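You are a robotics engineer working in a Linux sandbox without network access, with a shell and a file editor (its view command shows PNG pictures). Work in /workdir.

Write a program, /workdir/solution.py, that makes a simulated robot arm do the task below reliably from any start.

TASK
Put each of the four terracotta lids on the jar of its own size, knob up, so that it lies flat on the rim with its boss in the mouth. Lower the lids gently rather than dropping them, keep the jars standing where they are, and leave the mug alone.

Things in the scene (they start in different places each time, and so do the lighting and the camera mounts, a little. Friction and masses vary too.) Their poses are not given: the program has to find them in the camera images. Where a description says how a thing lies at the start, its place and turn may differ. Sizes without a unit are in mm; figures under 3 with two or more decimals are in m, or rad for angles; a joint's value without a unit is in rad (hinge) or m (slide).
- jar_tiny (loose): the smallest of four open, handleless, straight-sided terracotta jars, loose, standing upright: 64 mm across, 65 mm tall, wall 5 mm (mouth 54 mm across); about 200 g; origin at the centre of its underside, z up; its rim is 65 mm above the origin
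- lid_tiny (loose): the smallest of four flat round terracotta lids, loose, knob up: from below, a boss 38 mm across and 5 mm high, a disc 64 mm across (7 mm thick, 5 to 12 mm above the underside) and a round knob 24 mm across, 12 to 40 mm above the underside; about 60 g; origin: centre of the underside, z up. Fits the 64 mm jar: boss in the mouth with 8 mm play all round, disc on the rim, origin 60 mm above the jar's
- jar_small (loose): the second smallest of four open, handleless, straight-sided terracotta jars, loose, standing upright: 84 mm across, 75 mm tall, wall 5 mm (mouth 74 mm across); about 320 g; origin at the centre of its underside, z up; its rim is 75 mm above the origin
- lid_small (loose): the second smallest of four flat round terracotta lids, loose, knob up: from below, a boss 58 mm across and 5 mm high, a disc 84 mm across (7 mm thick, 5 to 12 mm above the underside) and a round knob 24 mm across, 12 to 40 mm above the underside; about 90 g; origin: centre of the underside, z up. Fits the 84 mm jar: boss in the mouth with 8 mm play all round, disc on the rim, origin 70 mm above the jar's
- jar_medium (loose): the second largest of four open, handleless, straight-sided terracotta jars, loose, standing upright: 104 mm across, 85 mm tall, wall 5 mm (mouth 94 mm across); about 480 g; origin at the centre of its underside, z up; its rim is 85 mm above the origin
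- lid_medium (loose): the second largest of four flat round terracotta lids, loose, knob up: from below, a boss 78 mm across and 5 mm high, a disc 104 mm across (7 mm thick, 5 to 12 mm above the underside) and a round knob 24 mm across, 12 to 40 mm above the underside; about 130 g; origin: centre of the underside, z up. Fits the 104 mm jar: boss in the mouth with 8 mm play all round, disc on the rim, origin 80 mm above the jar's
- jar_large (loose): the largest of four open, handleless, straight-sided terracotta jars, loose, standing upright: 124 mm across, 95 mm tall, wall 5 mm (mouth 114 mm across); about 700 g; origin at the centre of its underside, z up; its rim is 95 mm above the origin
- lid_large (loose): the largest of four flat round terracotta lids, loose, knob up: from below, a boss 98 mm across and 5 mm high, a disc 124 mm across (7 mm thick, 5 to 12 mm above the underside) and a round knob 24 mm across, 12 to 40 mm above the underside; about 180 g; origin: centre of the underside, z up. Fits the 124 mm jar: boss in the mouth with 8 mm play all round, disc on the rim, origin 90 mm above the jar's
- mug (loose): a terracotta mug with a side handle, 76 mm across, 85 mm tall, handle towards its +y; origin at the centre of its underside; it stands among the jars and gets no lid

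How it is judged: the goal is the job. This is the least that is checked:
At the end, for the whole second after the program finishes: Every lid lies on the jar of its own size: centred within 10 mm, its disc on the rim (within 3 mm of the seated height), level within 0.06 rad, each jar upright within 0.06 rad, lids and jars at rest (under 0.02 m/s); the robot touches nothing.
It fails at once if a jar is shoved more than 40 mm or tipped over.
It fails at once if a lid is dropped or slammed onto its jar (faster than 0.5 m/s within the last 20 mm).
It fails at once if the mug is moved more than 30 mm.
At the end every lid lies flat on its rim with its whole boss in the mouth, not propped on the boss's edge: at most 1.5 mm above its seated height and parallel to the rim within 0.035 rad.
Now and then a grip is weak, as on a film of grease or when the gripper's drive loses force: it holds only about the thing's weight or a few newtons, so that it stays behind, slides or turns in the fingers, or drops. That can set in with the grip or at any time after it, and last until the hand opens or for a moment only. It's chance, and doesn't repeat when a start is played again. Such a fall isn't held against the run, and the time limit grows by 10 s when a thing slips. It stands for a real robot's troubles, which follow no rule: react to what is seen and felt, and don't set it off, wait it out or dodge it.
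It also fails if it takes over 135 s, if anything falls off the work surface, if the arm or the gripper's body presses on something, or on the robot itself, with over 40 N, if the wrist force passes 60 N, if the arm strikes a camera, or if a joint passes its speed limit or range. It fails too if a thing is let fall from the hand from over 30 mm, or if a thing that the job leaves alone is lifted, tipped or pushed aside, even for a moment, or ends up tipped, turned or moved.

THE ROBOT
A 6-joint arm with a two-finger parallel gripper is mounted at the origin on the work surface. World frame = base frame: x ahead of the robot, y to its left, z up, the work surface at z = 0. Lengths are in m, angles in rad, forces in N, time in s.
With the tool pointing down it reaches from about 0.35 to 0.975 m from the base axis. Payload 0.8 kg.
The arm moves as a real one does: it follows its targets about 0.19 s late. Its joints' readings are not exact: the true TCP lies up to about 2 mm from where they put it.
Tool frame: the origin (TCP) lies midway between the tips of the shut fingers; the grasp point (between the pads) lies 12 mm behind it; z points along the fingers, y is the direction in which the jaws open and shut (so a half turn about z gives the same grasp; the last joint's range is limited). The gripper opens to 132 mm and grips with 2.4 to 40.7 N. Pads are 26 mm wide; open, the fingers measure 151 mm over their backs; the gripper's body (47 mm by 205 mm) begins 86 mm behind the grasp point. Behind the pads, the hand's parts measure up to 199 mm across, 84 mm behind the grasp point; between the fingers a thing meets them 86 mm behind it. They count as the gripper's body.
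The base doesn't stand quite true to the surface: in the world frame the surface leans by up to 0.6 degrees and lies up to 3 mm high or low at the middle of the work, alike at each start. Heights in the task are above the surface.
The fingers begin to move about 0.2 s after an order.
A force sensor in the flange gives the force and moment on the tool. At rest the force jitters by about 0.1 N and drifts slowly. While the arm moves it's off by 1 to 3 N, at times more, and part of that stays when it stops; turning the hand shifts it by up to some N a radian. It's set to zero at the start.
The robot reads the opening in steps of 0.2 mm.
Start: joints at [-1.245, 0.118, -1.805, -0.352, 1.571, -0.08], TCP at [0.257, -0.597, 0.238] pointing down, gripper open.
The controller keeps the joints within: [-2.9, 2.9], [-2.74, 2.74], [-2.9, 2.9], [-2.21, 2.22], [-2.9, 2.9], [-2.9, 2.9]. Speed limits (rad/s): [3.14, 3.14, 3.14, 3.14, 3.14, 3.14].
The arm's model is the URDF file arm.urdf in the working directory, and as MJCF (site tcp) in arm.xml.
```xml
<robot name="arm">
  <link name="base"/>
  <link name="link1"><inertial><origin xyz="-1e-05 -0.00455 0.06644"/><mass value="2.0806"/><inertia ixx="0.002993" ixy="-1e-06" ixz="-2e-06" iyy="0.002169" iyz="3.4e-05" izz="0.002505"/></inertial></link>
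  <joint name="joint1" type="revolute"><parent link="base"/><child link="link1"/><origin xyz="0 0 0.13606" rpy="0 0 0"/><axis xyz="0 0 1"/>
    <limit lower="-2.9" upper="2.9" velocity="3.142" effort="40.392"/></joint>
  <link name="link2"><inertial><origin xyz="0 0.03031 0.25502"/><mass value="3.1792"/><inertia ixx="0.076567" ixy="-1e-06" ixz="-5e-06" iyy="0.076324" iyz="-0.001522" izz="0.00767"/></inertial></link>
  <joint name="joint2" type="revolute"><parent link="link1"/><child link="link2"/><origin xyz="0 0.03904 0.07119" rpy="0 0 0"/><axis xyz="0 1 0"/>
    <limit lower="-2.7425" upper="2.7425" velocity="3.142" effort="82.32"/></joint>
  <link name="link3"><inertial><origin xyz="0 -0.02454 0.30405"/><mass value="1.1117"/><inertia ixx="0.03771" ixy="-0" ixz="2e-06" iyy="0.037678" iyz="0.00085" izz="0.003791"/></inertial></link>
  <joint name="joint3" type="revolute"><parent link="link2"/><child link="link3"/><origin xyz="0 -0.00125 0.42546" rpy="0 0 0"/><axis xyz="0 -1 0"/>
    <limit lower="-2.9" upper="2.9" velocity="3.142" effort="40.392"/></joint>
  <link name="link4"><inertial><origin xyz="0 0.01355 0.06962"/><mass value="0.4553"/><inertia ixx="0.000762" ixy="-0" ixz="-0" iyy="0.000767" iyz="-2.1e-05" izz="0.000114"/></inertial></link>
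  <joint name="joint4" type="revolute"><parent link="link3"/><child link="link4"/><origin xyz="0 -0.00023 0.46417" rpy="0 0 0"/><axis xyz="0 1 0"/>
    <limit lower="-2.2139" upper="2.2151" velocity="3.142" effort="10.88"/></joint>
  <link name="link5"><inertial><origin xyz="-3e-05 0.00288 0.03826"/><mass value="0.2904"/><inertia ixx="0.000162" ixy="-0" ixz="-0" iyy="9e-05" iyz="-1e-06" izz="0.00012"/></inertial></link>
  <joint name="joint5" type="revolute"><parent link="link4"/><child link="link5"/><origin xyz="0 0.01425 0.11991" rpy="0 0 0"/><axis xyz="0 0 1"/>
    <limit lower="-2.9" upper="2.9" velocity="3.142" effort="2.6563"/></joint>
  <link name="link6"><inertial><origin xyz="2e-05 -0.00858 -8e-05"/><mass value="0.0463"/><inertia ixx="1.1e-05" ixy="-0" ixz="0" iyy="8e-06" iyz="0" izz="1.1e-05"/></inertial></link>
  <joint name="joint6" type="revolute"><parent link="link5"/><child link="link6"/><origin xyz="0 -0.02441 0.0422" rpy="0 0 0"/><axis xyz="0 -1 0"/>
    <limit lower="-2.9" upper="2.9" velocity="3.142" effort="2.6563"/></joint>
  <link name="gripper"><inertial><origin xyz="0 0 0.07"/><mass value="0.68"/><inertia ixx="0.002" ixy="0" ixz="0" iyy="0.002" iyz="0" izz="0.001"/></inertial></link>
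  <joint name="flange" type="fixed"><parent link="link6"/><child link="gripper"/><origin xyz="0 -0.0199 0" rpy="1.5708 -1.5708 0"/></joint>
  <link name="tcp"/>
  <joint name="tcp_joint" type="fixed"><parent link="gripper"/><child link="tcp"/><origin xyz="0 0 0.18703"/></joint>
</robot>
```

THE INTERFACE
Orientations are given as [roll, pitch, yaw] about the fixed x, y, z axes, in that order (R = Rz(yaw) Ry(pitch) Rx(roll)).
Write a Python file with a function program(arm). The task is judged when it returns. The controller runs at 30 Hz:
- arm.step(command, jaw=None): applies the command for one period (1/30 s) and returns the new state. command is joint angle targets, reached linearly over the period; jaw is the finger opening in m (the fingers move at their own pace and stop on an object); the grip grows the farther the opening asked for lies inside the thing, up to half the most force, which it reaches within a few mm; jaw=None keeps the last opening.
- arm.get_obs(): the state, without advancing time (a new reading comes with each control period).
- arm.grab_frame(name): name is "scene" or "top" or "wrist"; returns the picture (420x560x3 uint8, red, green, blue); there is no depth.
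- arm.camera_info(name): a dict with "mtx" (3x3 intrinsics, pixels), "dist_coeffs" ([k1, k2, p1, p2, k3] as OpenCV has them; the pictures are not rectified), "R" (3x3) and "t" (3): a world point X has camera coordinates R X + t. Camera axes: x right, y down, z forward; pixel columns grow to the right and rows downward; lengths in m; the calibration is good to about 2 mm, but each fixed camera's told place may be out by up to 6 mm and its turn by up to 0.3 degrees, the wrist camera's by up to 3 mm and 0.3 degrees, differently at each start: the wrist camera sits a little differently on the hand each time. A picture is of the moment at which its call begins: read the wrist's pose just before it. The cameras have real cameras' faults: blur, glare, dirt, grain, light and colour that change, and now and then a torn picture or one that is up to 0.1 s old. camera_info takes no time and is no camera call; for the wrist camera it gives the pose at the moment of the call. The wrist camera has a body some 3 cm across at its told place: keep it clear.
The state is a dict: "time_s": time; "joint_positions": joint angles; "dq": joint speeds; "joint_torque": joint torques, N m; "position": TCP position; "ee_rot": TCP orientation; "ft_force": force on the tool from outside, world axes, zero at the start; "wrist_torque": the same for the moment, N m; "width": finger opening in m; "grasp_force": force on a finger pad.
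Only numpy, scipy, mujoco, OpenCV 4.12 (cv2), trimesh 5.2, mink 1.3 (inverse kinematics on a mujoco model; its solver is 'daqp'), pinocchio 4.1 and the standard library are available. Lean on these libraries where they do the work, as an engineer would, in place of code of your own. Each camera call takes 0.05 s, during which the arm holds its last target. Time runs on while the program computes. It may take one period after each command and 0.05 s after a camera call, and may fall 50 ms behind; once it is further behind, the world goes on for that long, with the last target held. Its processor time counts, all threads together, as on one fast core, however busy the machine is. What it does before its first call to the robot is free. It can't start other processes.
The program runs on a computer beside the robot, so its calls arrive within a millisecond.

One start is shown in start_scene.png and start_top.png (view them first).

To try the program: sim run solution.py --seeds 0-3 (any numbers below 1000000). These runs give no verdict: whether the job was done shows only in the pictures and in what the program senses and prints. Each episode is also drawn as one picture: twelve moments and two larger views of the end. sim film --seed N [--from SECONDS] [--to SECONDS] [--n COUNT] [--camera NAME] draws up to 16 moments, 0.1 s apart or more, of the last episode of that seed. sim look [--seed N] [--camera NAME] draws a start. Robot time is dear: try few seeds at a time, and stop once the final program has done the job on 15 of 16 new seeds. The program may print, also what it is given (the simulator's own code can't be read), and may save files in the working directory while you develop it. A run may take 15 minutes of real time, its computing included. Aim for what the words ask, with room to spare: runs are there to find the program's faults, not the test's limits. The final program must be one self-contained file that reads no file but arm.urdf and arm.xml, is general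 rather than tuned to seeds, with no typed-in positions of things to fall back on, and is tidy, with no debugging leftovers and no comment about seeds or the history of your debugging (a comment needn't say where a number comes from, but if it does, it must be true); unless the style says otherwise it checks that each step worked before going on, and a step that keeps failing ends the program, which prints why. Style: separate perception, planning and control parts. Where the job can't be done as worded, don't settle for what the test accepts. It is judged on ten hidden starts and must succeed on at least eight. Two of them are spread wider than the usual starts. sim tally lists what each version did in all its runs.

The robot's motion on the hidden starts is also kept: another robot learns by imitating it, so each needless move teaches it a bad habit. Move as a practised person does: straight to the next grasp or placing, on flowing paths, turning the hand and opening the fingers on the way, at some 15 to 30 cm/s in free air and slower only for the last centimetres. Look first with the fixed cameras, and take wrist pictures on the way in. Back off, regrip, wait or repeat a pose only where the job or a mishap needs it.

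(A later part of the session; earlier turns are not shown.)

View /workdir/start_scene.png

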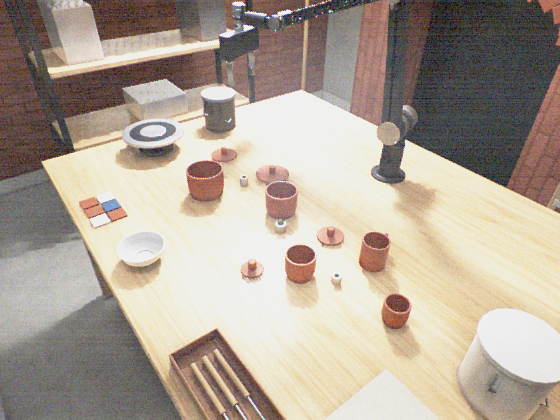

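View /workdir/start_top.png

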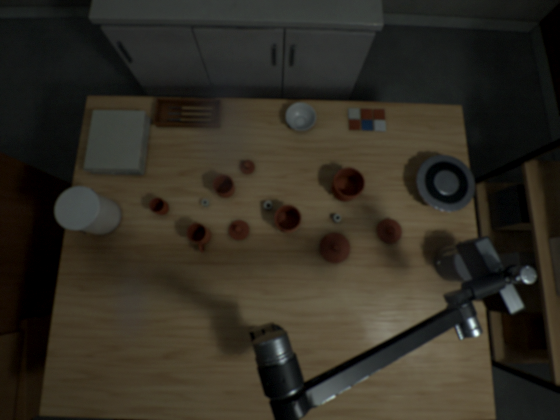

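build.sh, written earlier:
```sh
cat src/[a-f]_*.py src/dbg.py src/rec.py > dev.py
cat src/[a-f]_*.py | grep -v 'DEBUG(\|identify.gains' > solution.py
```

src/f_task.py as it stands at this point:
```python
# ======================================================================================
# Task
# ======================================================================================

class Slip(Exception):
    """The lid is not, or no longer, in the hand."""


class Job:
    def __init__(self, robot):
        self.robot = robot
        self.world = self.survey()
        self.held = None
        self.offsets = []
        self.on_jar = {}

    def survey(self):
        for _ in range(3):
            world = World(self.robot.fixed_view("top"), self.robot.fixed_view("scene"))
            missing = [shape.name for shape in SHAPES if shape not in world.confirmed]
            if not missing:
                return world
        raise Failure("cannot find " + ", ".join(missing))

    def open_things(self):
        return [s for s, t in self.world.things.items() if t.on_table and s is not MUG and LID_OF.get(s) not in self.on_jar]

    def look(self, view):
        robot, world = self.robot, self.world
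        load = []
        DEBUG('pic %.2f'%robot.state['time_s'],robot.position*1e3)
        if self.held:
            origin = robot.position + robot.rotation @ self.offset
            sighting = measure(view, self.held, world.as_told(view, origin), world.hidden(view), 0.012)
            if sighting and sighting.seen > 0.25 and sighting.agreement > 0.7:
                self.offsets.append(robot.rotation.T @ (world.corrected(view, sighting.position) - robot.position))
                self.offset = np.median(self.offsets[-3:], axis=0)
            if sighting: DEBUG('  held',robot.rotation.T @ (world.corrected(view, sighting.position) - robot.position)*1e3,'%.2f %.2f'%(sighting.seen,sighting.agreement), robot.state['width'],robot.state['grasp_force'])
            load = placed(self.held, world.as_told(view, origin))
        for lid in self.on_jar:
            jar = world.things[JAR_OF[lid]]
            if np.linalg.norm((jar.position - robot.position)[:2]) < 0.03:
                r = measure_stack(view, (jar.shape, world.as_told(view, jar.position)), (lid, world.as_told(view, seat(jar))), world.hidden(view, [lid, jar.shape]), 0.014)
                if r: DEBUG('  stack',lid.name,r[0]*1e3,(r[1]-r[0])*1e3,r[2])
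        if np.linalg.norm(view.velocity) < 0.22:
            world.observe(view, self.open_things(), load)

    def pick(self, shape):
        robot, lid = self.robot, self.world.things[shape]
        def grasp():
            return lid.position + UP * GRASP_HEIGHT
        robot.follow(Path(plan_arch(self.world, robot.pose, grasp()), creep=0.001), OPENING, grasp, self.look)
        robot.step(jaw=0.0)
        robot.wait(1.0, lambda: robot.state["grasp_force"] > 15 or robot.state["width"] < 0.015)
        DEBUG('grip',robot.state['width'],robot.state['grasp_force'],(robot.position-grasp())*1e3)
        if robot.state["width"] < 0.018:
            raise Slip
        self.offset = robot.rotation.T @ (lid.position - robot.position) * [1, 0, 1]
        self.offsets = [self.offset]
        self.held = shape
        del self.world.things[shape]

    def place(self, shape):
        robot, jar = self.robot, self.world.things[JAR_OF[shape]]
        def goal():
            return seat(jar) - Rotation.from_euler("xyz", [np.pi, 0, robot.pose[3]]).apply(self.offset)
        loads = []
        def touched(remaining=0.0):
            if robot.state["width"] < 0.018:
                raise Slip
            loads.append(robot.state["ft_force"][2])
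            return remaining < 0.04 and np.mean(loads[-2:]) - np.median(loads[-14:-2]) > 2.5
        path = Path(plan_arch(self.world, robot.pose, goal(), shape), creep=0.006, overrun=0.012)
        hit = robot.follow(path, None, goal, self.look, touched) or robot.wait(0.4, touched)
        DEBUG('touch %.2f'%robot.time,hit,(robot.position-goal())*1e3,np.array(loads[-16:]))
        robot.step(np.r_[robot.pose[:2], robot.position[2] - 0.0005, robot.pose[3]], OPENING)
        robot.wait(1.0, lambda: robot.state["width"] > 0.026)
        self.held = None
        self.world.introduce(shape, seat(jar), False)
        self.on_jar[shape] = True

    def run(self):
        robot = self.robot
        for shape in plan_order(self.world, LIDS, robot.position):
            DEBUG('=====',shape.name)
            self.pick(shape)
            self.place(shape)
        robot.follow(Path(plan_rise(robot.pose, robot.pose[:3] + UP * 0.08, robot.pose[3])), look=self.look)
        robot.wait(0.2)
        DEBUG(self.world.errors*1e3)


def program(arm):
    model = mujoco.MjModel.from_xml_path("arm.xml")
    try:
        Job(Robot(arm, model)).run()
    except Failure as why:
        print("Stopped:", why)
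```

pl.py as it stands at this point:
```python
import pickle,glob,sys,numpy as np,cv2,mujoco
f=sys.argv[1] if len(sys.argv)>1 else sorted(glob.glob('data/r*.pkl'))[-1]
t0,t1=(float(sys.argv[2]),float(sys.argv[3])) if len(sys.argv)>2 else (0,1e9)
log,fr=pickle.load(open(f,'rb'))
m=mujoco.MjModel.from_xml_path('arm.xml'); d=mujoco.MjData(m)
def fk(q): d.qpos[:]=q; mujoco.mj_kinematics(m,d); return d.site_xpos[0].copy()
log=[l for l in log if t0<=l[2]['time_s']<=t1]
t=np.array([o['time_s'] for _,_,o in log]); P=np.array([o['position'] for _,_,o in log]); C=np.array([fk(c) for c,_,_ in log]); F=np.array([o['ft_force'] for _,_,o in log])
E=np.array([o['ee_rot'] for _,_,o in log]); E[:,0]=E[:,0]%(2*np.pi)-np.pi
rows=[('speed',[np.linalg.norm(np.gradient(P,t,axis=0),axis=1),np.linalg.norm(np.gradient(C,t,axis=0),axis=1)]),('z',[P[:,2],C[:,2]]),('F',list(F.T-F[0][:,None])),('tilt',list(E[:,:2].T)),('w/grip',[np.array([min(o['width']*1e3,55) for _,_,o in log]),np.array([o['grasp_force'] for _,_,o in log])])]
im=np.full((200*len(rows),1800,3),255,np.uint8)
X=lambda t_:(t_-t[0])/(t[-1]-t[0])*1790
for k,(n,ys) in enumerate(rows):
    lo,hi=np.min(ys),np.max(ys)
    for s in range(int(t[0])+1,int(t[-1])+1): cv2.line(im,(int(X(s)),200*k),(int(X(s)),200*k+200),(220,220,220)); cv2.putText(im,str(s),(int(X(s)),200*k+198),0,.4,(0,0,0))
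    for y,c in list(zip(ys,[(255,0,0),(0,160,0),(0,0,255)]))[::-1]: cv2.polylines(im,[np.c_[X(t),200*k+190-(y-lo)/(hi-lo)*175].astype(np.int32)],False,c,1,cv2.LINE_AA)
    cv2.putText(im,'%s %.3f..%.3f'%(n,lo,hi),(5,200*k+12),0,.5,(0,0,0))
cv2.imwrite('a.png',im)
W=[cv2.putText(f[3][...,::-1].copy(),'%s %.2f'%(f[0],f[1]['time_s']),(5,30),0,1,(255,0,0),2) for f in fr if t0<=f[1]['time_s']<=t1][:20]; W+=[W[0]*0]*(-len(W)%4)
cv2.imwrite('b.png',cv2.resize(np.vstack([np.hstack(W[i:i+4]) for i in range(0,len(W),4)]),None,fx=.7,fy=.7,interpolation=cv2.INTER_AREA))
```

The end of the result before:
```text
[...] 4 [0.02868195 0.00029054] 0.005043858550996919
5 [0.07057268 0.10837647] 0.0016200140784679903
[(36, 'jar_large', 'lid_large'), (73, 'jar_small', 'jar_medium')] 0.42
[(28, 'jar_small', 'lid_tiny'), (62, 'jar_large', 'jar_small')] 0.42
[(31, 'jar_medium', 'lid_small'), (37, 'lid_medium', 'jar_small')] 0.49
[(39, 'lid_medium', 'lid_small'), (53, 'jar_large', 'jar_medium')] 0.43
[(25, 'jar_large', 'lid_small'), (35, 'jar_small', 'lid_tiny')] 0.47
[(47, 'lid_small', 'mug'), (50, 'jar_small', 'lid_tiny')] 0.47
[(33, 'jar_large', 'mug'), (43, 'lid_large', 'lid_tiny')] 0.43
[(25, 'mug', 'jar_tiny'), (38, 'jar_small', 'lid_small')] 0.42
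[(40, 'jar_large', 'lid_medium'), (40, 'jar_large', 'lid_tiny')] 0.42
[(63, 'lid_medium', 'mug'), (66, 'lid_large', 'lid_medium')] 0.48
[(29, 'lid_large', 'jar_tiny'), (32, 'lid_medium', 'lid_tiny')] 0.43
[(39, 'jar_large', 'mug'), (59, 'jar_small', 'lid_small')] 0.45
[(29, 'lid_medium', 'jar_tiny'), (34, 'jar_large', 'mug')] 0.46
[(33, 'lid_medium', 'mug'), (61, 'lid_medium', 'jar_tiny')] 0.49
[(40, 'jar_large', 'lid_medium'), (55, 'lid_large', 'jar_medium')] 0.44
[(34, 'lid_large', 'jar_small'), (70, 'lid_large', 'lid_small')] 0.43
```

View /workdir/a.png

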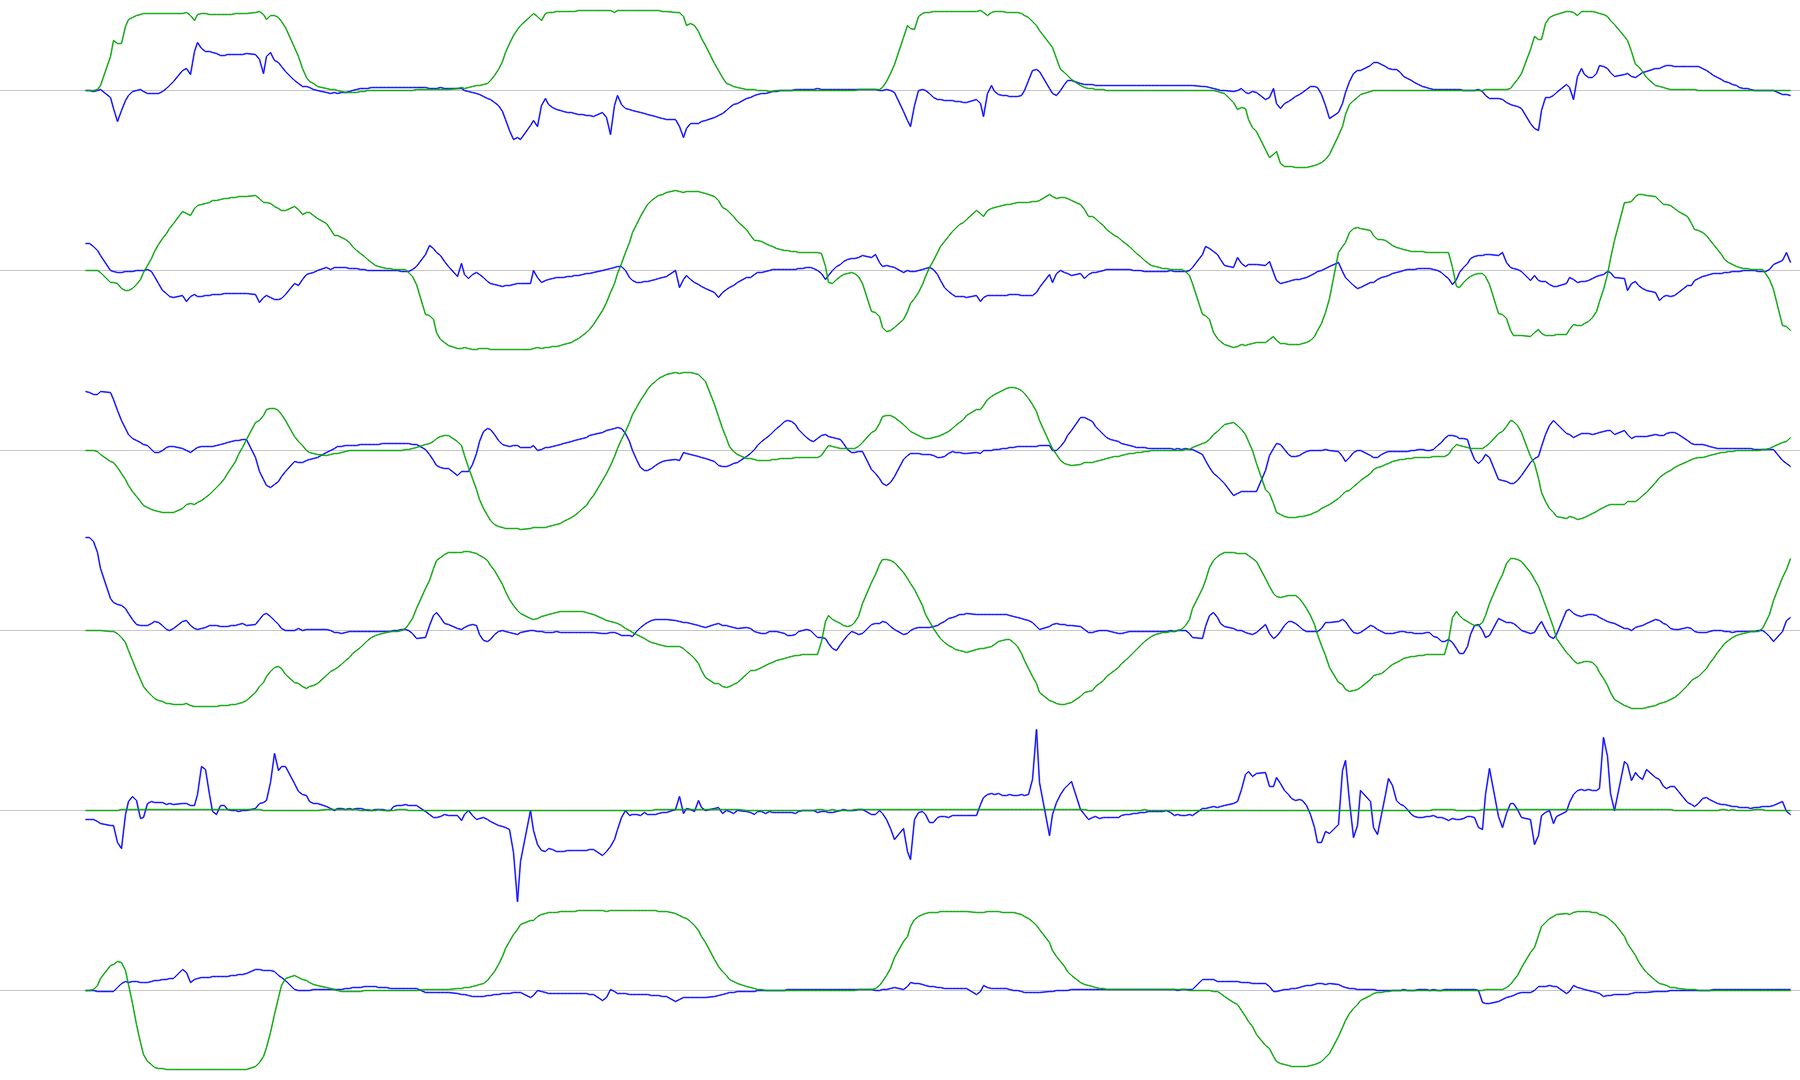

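```bash
cd /workdir; python3 - <<'E'
s=open('src/f_task.py').read()
s=s.replace('''            self.pick(shape)
            self.place(shape)
''','''            try:
                self.pick(shape)
                self.place(shape)
            except Slip:
                print('SLIP',shape.name,robot.time)
                for _ in range(4):
                    robot.wait(0.3); robot.wrist_view()
                robot.fixed_view('scene'); robot.fixed_view('top')
                return
''')
open('src/f_task.py','w').write(s)
E
sh build.sh; sim run dev.py --seeds 1-6; for f in $(ls data/r*.txt | tail -6); do echo $f; grep -h "grip\|touch\|stack" $f | cut -c1-150; done
```

```text
seed 1: ran (13.97 s, 0.38 s of it while the program computed)
  peaks (forces smoothed over 0.04 s; joint_speed as a share of its limit): {'wrist_N': 4.85, 'joint_speed': 0.22}
  printed:
    SLIP lid_large 10.975
    data/r1799221660603.pkl
seed 2: ran (24.72 s, 0.35 s of it while the program computed)
  peaks (forces smoothed over 0.04 s; joint_speed as a share of its limit): {'wrist_N': 7.35, 'joint_speed': 0.29}
  printed:
    data/r1799221660723.pkl
seed 3: ran (28.06 s, 0.44 s of it while the program computed)
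  peaks (forces smoothed over 0.04 s; joint_speed as a share of its limit): {'wrist_N': 5.23, 'joint_speed': 0.53}
  printed:
    data/r1799221660628.pkl
seed 4: ran (14.51 s, 0.38 s of it while the program computed)
  peaks (forces smoothed over 0.04 s; joint_speed as a share of its limit): {'wrist_N': 4.0, 'joint_speed': 0.22}
  printed:
    SLIP lid_tiny 11.5083
    data/r1799221660655.pkl
seed 5: ran (29.68 s, 0.33 s of it while the program computed)
  peaks (forces smoothed over 0.04 s; joint_speed as a share of its limit): {'wrist_N': 6.79, 'joint_speed': 0.36}
  printed:
    data/r1799221699468.pkl
seed 6: ran (12.68 s, 0.35 s of it while the program computed)
  peaks (forces smoothed over 0.04 s; joint_speed as a share of its limit): {'wrist_N': 5.96, 'joint_speed': 0.21}
  printed:
    SLIP lid_tiny 9.6833
    data/r1799221699953.pkl
seed 1 drawn, picture: /workdir/pics/film_24_1.png
seed 2 drawn, picture: /workdir/pics/film_24_2.png
seed 3 drawn, picture: /workdir/pics/film_24_3.png
seed 4 drawn, picture: /workdir/pics/film_24_4.png
seed 5 drawn, picture: /workdir/pics/film_24_5.png
seed 6 drawn, picture: /workdir/pics/film_24_6.png
6 run
data/r1799221660603.txt
grip 0.023549999999999998 20.350033342838287 [-0.2 -0.9  0.3]
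touch 7.69 True [2.6 2.2 1.4] [-0.8 -1.  -0.7 -0.3  0.   0.1 -0.3 -0.3 -0.  -0.1 -0.2 -0.2 -0.3 -0.3  0.1  5.7]
  stack lid_tiny [-3.1  3.   0. ] [5.6 1.  0. ] 0.8695652173913043
grip 0.023549999999999998 20.341667532920837 [ 0.8 -1.2  0.3]
data/r1799221660628.txt
grip 0.023549999999999998 20.35144329071045 [0.3 0.2 0.3]
touch 6.92 True [ 0.4 -0.3  1.1] [-2.  -1.5 -1.2 -1.2 -0.7 -0.3 -0.5 -0.8 -0.9 -1.  -0.8 -1.2 -1.4 -1.4 -1.5  7.2]
  stack lid_small [-0.  0.  0.] [1.6 0.1 0. ] 1.0
grip 0.023549999999999998 20.35118669271469 [ 0.3 -0.2  0.3]
touch 12.49 True [2.1 0.6 0.1] [-2.7 -2.5 -2.3 -2.5 -2.3 -2.7 -2.  -2.  -1.7 -2.  -2.3 -2.3 -1.8 -1.2  0.3  2.7]
grip 0.023549999999999998 20.32392829656601 [-0.   3.3  0.5]
touch 19.27 True [ 1.3 -0.4 -2.6] [-1.9 -1.9 -1.4 -1.3 -1.1 -0.9 -1.2 -1.5 -1.4 -1.4 -1.3 -1.8 -1.4 -1.3  0.7  2.9]
grip 0.023549999999999998 20.351401269435883 [ 0.2 -0.2  0.3]
touch 25.59 True [ 0.1 -1.5 -1.9] [-0.8 -1.2 -1.  -0.6 -1.1 -1.1 -0.7 -0.3 -0.6 -0.7 -0.5 -0.6 -0.9 -0.9  1.3  2.5]
data/r1799221660655.txt
grip 0.023549999999999998 20.349934101104736 [1.4 0.2 1.2]
touch 7.94 True [2.1 0.  0.4] [-1.8 -1.7 -1.8 -1.8 -1.7 -1.9 -1.9 -2.1 -1.6 -2.  -2.2 -2.3 -2.  -1.9 -1.   3.6]
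  stack lid_large [-0.3 -0.5  0. ] [ 2.8 -0.1  0. ] 1.0
  stack lid_large [ 0.7 -0.5  0. ] [ 1.8 -0.1  0. ] 0.9615384615384616
grip 0.023549999999999998 20.351304709911346 [0.4 0.6 0.3]
data/r1799221660723.txt
grip 0.023549999999999998 20.352620780467987 [0.2 0.1 0.2]
touch 5.85 True [2.5 0.8 0.9] [-2.  -1.8 -1.  -1.4 -1.3 -0.9 -1.1 -0.8 -1.  -1.4 -1.2 -0.8 -1.  -0.6  2.7  3.9]
  stack lid_large [-1.9 -0.3  0. ] [5.2 1.7 0. ] 1.0
grip 0.023549999999999998 20.351057052612305 [0.6 1.2 0.3]
touch 11.32 True [ 2.9  0.  -0.6] [-0.3 -0.4 -0.7 -0.3 -0.7 -0.6 -0.3 -0.2 -0.1 -0.1 -0.6  0.3  0.8  0.7  1.4  9.2]
  stack lid_small [-0.  2.  0.] [ 4.2 -2.   0. ] 0.8857142857142857
  stack lid_small [0.2 0.2 0. ] [ 3.9 -0.5  0. ] 0.8928571428571429
  stack lid_small [ 0.4 -0.1  0. ] [ 4.4 -1.3  0. ] 0.9743589743589743
grip 0.023549999999999998 20.35130739212036 [0.6 1.2 0.8]
touch 17.03 True [ 0.7 -0.5 -2.2] [-0.4  0.  -0.1 -0.3 -1.2 -0.4 -0.5 -0.4 -0.6 -0.2 -0.3  0.6  0.2 -0.5 -1.   5.5]
  stack lid_tiny [0.1 0.1 0. ] [ 3.6 -0.6  0. ] 0.6578947368421053
grip 0.023549999999999998 20.34962922334671 [ 0.3 -0.1  0.2]
touch 22.25 True [ 0.2  0.2 -0.9] [-1.  -1.3 -1.2 -1.2 -0.4 -0.5 -0.9 -1.  -0.8 -0.9 -0.9 -0.4 -0.  -0.3 -0.5  8.9]
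  stack lid_medium [-1.7  0.9  0. ] [ 3.  -0.7  0. ] 0.8636363636363636
data/r1799221699468.txt
grip 0.023549999999999998 20.34922420978546 [1.8 0.8 0.4]
touch 7.58 True [ 1.2  1.  -2.3] [-1.5 -1.3 -1.2 -1.2 -1.1 -0.6 -1.2 -0.9 -1.1 -1.3 -1.1 -1.2 -1.   0.1  1.1  2.9]
  stack lid_medium [-0.8  1.7  0. ] [3.4 1.3 0. ] 1.0
grip 0.023549999999999998 20.351517498493195 [-0.9  1.5  0.4]
touch 14.67 True [ 3.6 -2.4  2.1] [-1.8 -1.9 -1.5 -1.8 -1.9 -1.6 -2.1 -1.5 -2.  -1.8 -1.3 -0.9 -1.3 -1.7  1.3  5.9]
  stack lid_large [0.4 1.5 0. ] [ 2.9 -3.7  0. ] 1.0
  stack lid_large [ 0.2 -0.1  0. ] [ 3.4 -2.2  0. ] 1.0
grip 0.023549999999999998 20.350640416145325 [0.9 0.3 1. ]
touch 21.58 True [ 2.6  2.7 -1.1] [-0.5 -0.3  0.1  0.3 -0.   0.5  0.1 -0.3  0.1  0.2 -0.1 -0.7  0.1  1.3  3.7  5.2]
  stack lid_small [-0.3  1.6  0. ] [4.  0.8 0. ] 0.8780487804878049
  stack lid_small [-0.1  1.9  0. ] [2.7 0.5 0. ] 0.9761904761904762
grip 0.023549999999999998 20.35010129213333 [0.4 0.8 0.4]
touch 27.22 True [ 2.1 -1.7 -1.1] [-0.5 -0.5 -0.7 -0.1 -0.7 -0.2 -0.4  0.  -0.5 -0.7 -1.  -0.3 -0.3  2.7  1.2  4. ]
  stack lid_tiny [-0.4  2.5  0. ] [ 3.5 -3.1  0. ] 1.0
  stack lid_tiny [-2.8  4.4  0. ] [-2.1 -8.9  0. ] 0.9722222222222222
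data/r1799221699953.txt
grip 0.023549999999999998 20.34880131483078 [0.7 1.1 0.4]
touch 6.47 True [ 2.  -1.   1.2] [-0.9 -1.2 -0.7 -0.3  0.1  0.1 -0.5 -0.2  0.   0.2 -0.3 -0.5  3.   1.   3.2  4.6]
grip 0.023549999999999998 20.350755751132965 [1.  0.9 0.2]
```

```bash
cd /workdir; for p in "1799221660603 9 14" "1799221660655 9.3 14" "1799221699953 7.8 13"; do set -- $p; tail -22 data/r$1.txt | cut -c1-120; python3 pl.py data/r$1.pkl $2 $3; cp a.png a$1.png; cp b.png b$1.png; python3 - <<E
import pickle,numpy as np
log,fr=pickle.load(open('data/r$1.pkl','rb'))
L=[o for _,_,o in log if o['time_s']>$2]; k=[i for i,o in enumerate(L) if o['width']<0.018][0]
for o in L[max(0,k-28):k+2]: print('%.2f z%.0f w%.1f g%.1f fz%.1f'%(o['time_s'],o['position'][2]*1e3,o['width']*1e3,o['grasp_force'],o['ft_force'][2]),end=' | ')
print()
E
done; python3 -c "
import cv2,numpy as np
cv2.imwrite('b.png',np.vstack([cv2.imread('b%s.png'%n)[:882] for n in (1799221660603,1799221660655,1799221699953)]))"
```

View /workdir/b.png

```text
touch 7.69 True [2.6 2.2 1.4] [-0.8 -1.  -0.7 -0.3  0.   0.1 -0.3 -0.3 -0.  -0.1 -0.2 -0.2 -0.3 -0.3  0.1  5.7]
===== lid_large
arch [146.4  68.8] lack 0.0 yaw 0.00
pic 8.12 [427.3 313.   75.5]
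  stack lid_tiny [-3.1  3.   0. ] [5.6 1.  0. ] 0.8695652173913043
  see lid_medium [-0.8 -1.   1.9] 0.52 0.73 v31
  see lid_small [-0.4 -2.3 -1.7] 0.62 0.95 v31
pic 8.41 [416.9 317.1  96.5]
  see lid_medium [1.7 0.6 2.8] 0.61 0.71 v165
  see lid_small [ 0.1 -0.  -0.4] 0.51 0.87 v165
pic 8.69 [436.9 327.4 134.7]
  see lid_medium [1.4 0.9 3. ] 0.86 0.86 v169
pic 9.34 [548.9 388.   71.9]
pic 9.62 [576.6 401.4  49.7]
  see lid_large [-0.2  0.5  1.2] 0.68 0.90 v114
  see lid_small [10.5 13.3 19.3] 0.26 0.96 v114
grip 0.023549999999999998 20.341667532920837 [ 0.8 -1.2  0.3]
arch [ 89.3 157. ] lack 0.0 yaw 0.00
pic 10.61 [586.8 399.5  19.6]
  held [-1.7 -2.2 16.8] 0.62 0.98 0.023549999999999998 20.349871516227722
pic 10.89 [583.9 399.5  43. ]
  held [ 1.8 -2.2 43.2] 0.61 0.85 0.022921999999999998 3.592058136127889
9.94 z27 w49.9 g0.0 fz-0.1 | 9.97 z26 w49.9 g0.0 fz-0.3 | 10.01 z25 w49.9 g0.0 fz0.1 | 10.04 z24 w49.9 g0.0 fz0.5 | 10.07 z23 w49.9 g0.0 fz0.5 | 10.11 z22 w49.9 g0.0 fz0.8 | 10.14 z21 w49.9 g0.0 fz0.7 | 10.18 z21 w49.9 g0.0 fz0.8 | 10.21 z20 w49.9 g0.0 fz0.6 | 10.24 z20 w49.9 g0.0 fz0.5 | 10.28 z20 w47.7 g0.0 fz0.2 | 10.31 z20 w43.0 g0.0 fz0.3 | 10.34 z20 w37.2 g0.0 fz0.4 | 10.38 z20 w30.9 g0.0 fz0.4 | 10.41 z20 w24.3 g0.3 fz-0.3 | 10.44 z20 w23.5 g20.3 fz0.6 | 10.47 z20 w23.5 g20.3 fz0.7 | 10.51 z20 w23.5 g20.3 fz1.2 | 10.54 z20 w23.5 g20.3 fz0.9 | 10.57 z20 w23.5 g20.3 fz1.0 | 10.61 z20 w23.5 g20.3 fz-0.1 | 10.69 z20 w23.9 g4.5 fz-0.4 | 10.72 z21 w23.9 g4.3 fz-1.1 | 10.76 z22 w23.9 g4.3 fz-2.1 | 10.79 z25 w23.9 g4.2 fz-1.6 | 10.82 z30 w23.9 g4.2 fz-1.4 | 10.86 z36 w23.7 g4.2 fz-0.7 | 10.89 z43 w22.9 g3.6 fz-1.2 | 10.97 z61 w4.1 g0.0 fz1.5 | 11.01 z67 w2.0 g0.0 fz0.5 | 
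touch 7.94 True [2.1 0.  0.4] [-1.8 -1.7 -1.8 -1.8 -1.7 -1.9 -1.9 -2.1 -1.6 -2.  -2.2 -2.3 -2.  -1.9 -1.   3.6]
===== lid_tiny
arch [150.3 115.4] lack 0.0 yaw 0.00
pic 8.38 [ 392.4 -302.5  103.7]
  stack lid_large [-0.3 -0.5  0. ] [ 2.8 -0.1  0. ] 1.0
pic 8.66 [ 389.9 -299.9  125.2]
  stack lid_large [ 0.7 -0.5  0. ] [ 1.8 -0.1  0. ] 0.9615384615384616
pic 8.94 [ 410.5 -270.3  145.1]
pic 9.59 [ 498.  -118.5  117.3]
pic 9.88 [521.4 -77.8  88.6]
  see lid_medium [-0.2  3.7 -3.8] 0.61 0.80 v201
pic 10.16 [530.6 -71.1  51.8]
  see lid_medium [-0.5  2.  -2.1] 0.61 0.98 v131
  see lid_tiny [-0.8  1.4 -1.3] 0.72 0.97 v131
grip 0.023549999999999998 20.351304709911346 [0.4 0.6 0.3]
arch [115.1 128.4] lack 0.0 yaw 0.00
pic 11.14 [525.4 -71.4  15.4]
  held [-1.1  0.6 18.5] 0.52 1.00 0.023549999999999998 15.214093923568726
  see lid_medium [-0.1  0.7  0.1] 0.38 1.00 v0
pic 11.43 [518.  -71.3  37.3]
  held [ 4.2  0.6 40.9] 0.41 0.65 0.023707 1.355927288532257
  see lid_medium [-0.1  2.3 -6. ] 0.39 0.88 v146
10.47 z25 w49.9 g0.0 fz0.5 | 10.51 z23 w49.9 g0.0 fz-0.1 | 10.54 z21 w49.9 g0.0 fz0.1 | 10.57 z20 w49.9 g0.0 fz0.0 | 10.61 z19 w49.9 g0.0 fz0.3 | 10.64 z18 w49.9 g0.0 fz0.0 | 10.68 z17 w49.9 g0.0 fz0.3 | 10.71 z17 w49.9 g0.0 fz0.0 | 10.74 z16 w49.9 g0.0 fz-0.1 | 10.78 z16 w49.9 g0.0 fz0.0 | 10.81 z16 w47.7 g0.0 fz-0.0 | 10.84 z16 w43.0 g0.0 fz0.2 | 10.88 z16 w37.2 g0.0 fz0.2 | 10.91 z16 w30.9 g0.0 fz0.4 | 10.94 z15 w24.3 g0.1 fz0.7 | 10.97 z15 w23.5 g20.4 fz0.4 | 11.01 z15 w23.5 g20.3 fz0.9 | 11.04 z15 w23.5 g20.3 fz0.8 | 11.07 z15 w23.5 g20.3 fz0.9 | 11.11 z15 w23.5 g20.4 fz0.7 | 11.14 z15 w23.5 g15.2 fz1.0 | 11.22 z16 w23.9 g1.6 fz0.2 | 11.26 z17 w23.9 g1.4 fz-1.0 | 11.29 z20 w23.9 g1.4 fz-1.4 | 11.32 z24 w23.9 g1.4 fz-1.7 | 11.36 z28 w23.9 g1.4 fz-0.7 | 11.39 z32 w23.9 g1.4 fz-1.3 | 11.43 z37 w23.7 g1.4 fz-1.2 | 11.51 z54 w6.8 g0.0 fz-1.0 | 11.54 z62 w3.3 g0.0 fz-1.0 | 
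  held [-2.6  1.6 17.2] 0.48 0.81 0.023549999999999998 20.347997546195984
pic 4.92 [ 622.8 -218.5   93.3]
  held [-3.1  1.6 16.7] 0.49 0.88 0.023549999999999998 20.34813165664673
pic 5.47 [ 585.9 -313.5  131. ]
  held [-3.4  1.2 16.2] 0.17 0.83 0.023549999999999998 20.347866117954254
pic 5.75 [ 588.9 -322.2  119.2]
  held [-2.9  1.4 16.9] 0.17 0.83 0.023549999999999998 20.348190665245056
touch 6.47 True [ 2.  -1.   1.2] [-0.9 -1.2 -0.7 -0.3  0.1  0.1 -0.5 -0.2  0.   0.2 -0.3 -0.5  3.   1.   3.2  4.6]
===== lid_tiny
arch [131.8  91.7] lack 0.1 yaw 0.00
pic 6.90 [ 583.4 -322.7   84.1]
pic 7.18 [ 578.7 -320.1  106.3]
pic 7.47 [ 553.2 -321.7  133.2]
pic 7.98 [ 433.9 -313.5   93.6]
pic 8.27 [ 412.2 -314.6   64. ]
  see lid_tiny [-1.5  2.1  3.5] 0.77 0.93 v135
grip 0.023549999999999998 20.350755751132965 [1.  0.9 0.2]
arch [117.5 154. ] lack 0.0 yaw 0.60
pic 9.32 [ 408.9 -303.6   17.7]
  held [-0.8  1.7 16.5] 0.42 0.83 0.023549999999999998 15.21615207195282
pic 9.60 [ 401.8 -300.7   39.5]
  held [ 3.9  2.1 38. ] 0.47 0.76 0.022451 0.30579827594892306
8.65 z28 w49.9 g0.0 fz0.6 | 8.68 z26 w49.9 g0.0 fz0.8 | 8.72 z24 w49.9 g0.0 fz1.0 | 8.75 z23 w49.9 g0.0 fz0.8 | 8.78 z21 w49.9 g0.0 fz0.7 | 8.82 z20 w49.9 g0.0 fz0.5 | 8.85 z20 w49.9 g0.0 fz0.7 | 8.88 z19 w49.9 g0.0 fz0.4 | 8.92 z19 w49.9 g0.0 fz0.5 | 8.95 z18 w49.9 g0.0 fz0.5 | 8.98 z18 w47.7 g0.0 fz0.6 | 9.02 z18 w43.0 g0.0 fz0.6 | 9.05 z18 w37.2 g0.0 fz0.5 | 9.08 z18 w30.9 g0.0 fz0.5 | 9.12 z18 w24.3 g0.0 fz-0.6 | 9.15 z18 w23.5 g20.4 fz-0.2 | 9.18 z18 w23.5 g20.3 fz0.3 | 9.22 z18 w23.5 g20.3 fz0.0 | 9.25 z18 w23.5 g20.3 fz0.0 | 9.28 z18 w23.5 g20.3 fz0.0 | 9.32 z18 w23.5 g15.2 fz0.3 | 9.40 z19 w23.9 g3.1 fz-1.1 | 9.43 z20 w23.9 g3.0 fz-1.5 | 9.47 z23 w23.9 g2.9 fz-1.1 | 9.50 z26 w23.9 g2.9 fz-1.3 | 9.53 z30 w23.9 g2.9 fz0.3 | 9.57 z35 w23.7 g2.9 fz-1.2 | 9.60 z40 w22.5 g0.3 fz-0.5 | 9.68 z57 w3.9 g0.0 fz-0.7 | 9.72 z64 w2.0 g0.0 fz-0.7 |
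```

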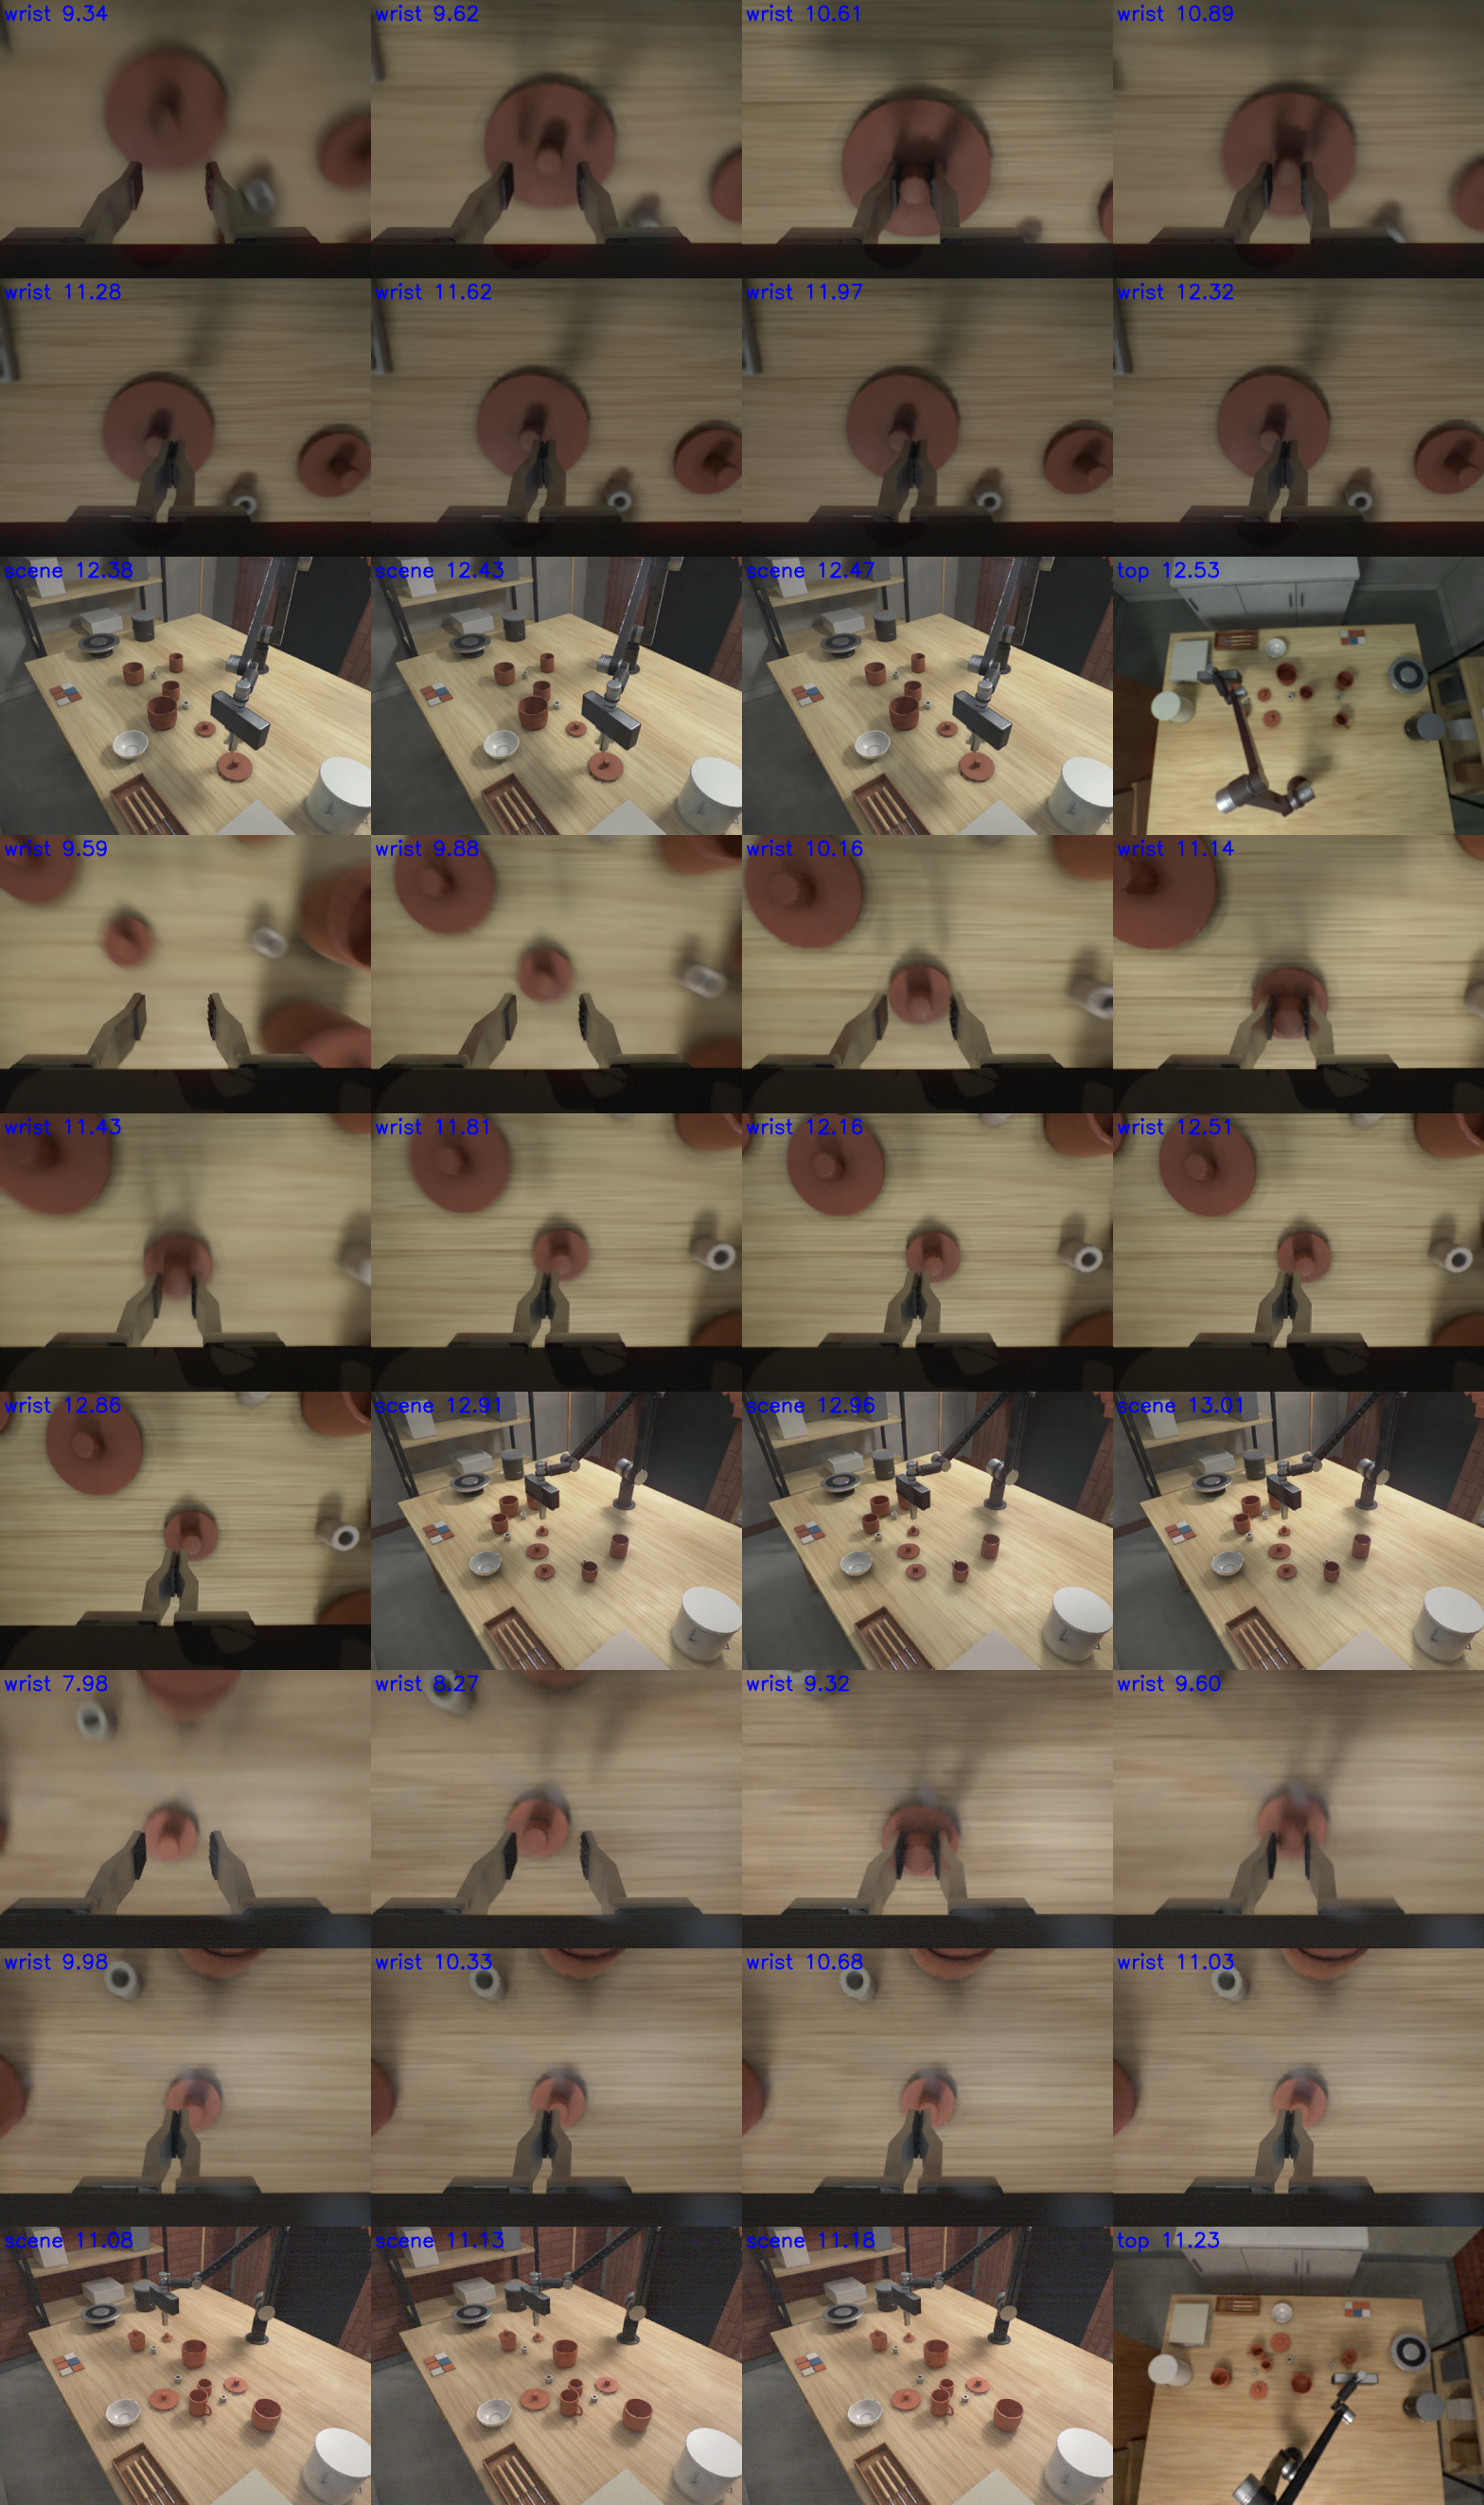

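```bash
cd /workdir; cat > t4.py <<'E'
import pickle,glob
exec(''.join(open(f).read() for f in sorted(glob.glob('src/[a-f]_*.py'))+['src/dbg.py']))
data=[]; crops=[]
for fn in sorted(glob.glob('data/r*.pkl')):
    log,fr=pickle.load(open(fn,'rb'))
    V=[View(n,*[(f,i) for m,o,i,f in fr if m==n][0]) for n in ('top','scene')]; W=World(*V)
    ts=np.array([o['time_s'] for _,_,o in log]); ps=np.array([o['position'] for _,_,o in log]); vs=np.gradient(ps,ts,axis=0)
    ws=np.array([o['width'] for _,_,o in log])
    for n,o,i,f in fr:
        if n!='wrist': continue
        sp=np.linalg.norm([np.interp(o['time_s'],ts,c) for c in vs.T])
        if sp>0.05: continue
        v=View(n,f,i); R=Rotation.from_euler('xyz',o['ee_rot']).as_matrix(); v.hand=[p@R.T+o['position'] for p in hand_parts(o['width'])]
        for s in JARS:
            P=W.things[s].position
            if (np.linalg.norm((ps-P)[:,:2],axis=1)<0.01)[(ts<=o['time_s'])&(ws<0.03)].any(): continue
            if not v.sees(P+s.middle,30): continue
            hid=W.hidden(v,[s]); m=measure(v,s,P,hid,0.015)
            if m and m.seen>.35 and m.agreement>.6:
                rim,px,nn=v.outline(s.parts[0]+m.position); fall,cl=edge_strength(v,px,nn,5,hid); w=fall**4
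                e=px+nn*((w@np.arange(-5,6))/(w.sum(1)+1e-9))[:,None]; ok=cl.all(1)&(fall.max(1)>.1)&(np.abs(e-[280,210])<[270,200]).all(1)
                data.append((v,s,P,e[ok],nn[ok])); 
print(len(data),[sum(d[1] is s for d in data) for s in JARS])
a=np.linspace(0,2*np.pi,120,endpoint=False)
def body(s,p,mode):
    r,h=s.radius,s.height
    prof=[((r*(1-d)) if mode else r-d*.05,z*h) for d,z in zip(p[:5],(0,.1,.2,.35,.6))]+[(r-p[5]*.05,h-.002),(r-.002,h)]
    return np.vstack([np.c_[r*np.cos(a),r*np.sin(a),0*a+z] for r,z in prof])
def res(p,mode):
    out=[]
    for v,s,pos,e,n in data:
        B=body(s,p,mode); pos=pos.copy()
        for _ in range(2):
            sup=lambda q:(v.project(B+q)@n.T).max(0)
            s0=sup(pos); r=(e*n).sum(1)-s0-p[6]; J=np.stack([(sup(pos+1e-3*x)-s0) for x in np.eye(3)],1)
            J=np.vstack([J,[0,0,1.]]); r=np.r_[r,0]; d=np.linalg.lstsq(J,r,rcond=None)[0]; pos+=1e-3*d*[1,1,0]
        out.append(r-J@d)
    return np.concatenate(out)
np.set_printoptions(precision=3)
for mode in (0,1):
    p0=np.r_[.2,.11,.06,.025,.005,0.001,-0.3]; r=least_squares(res,p0,loss='soft_l1',f_scale=.5,args=(mode,),diff_step=1e-2,max_nfev=15); print(mode,r.x,res(p0,mode).std(),r.fun.std(),r.cost)
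E
OMP_NUM_THREADS=1 python3 t4.py
```

```text
16 [0, 9, 3, 4]
0 [ 0.161  0.094  0.056  0.619  0.017  0.012 -0.072] 0.47688406697373076 0.4043519410571489 41.99328887199474
1 [ 0.178  0.096  0.059  0.103  0.019  0.011 -0.193] 0.48628248935420465 0.4296931516485832 46.23466199589957
```

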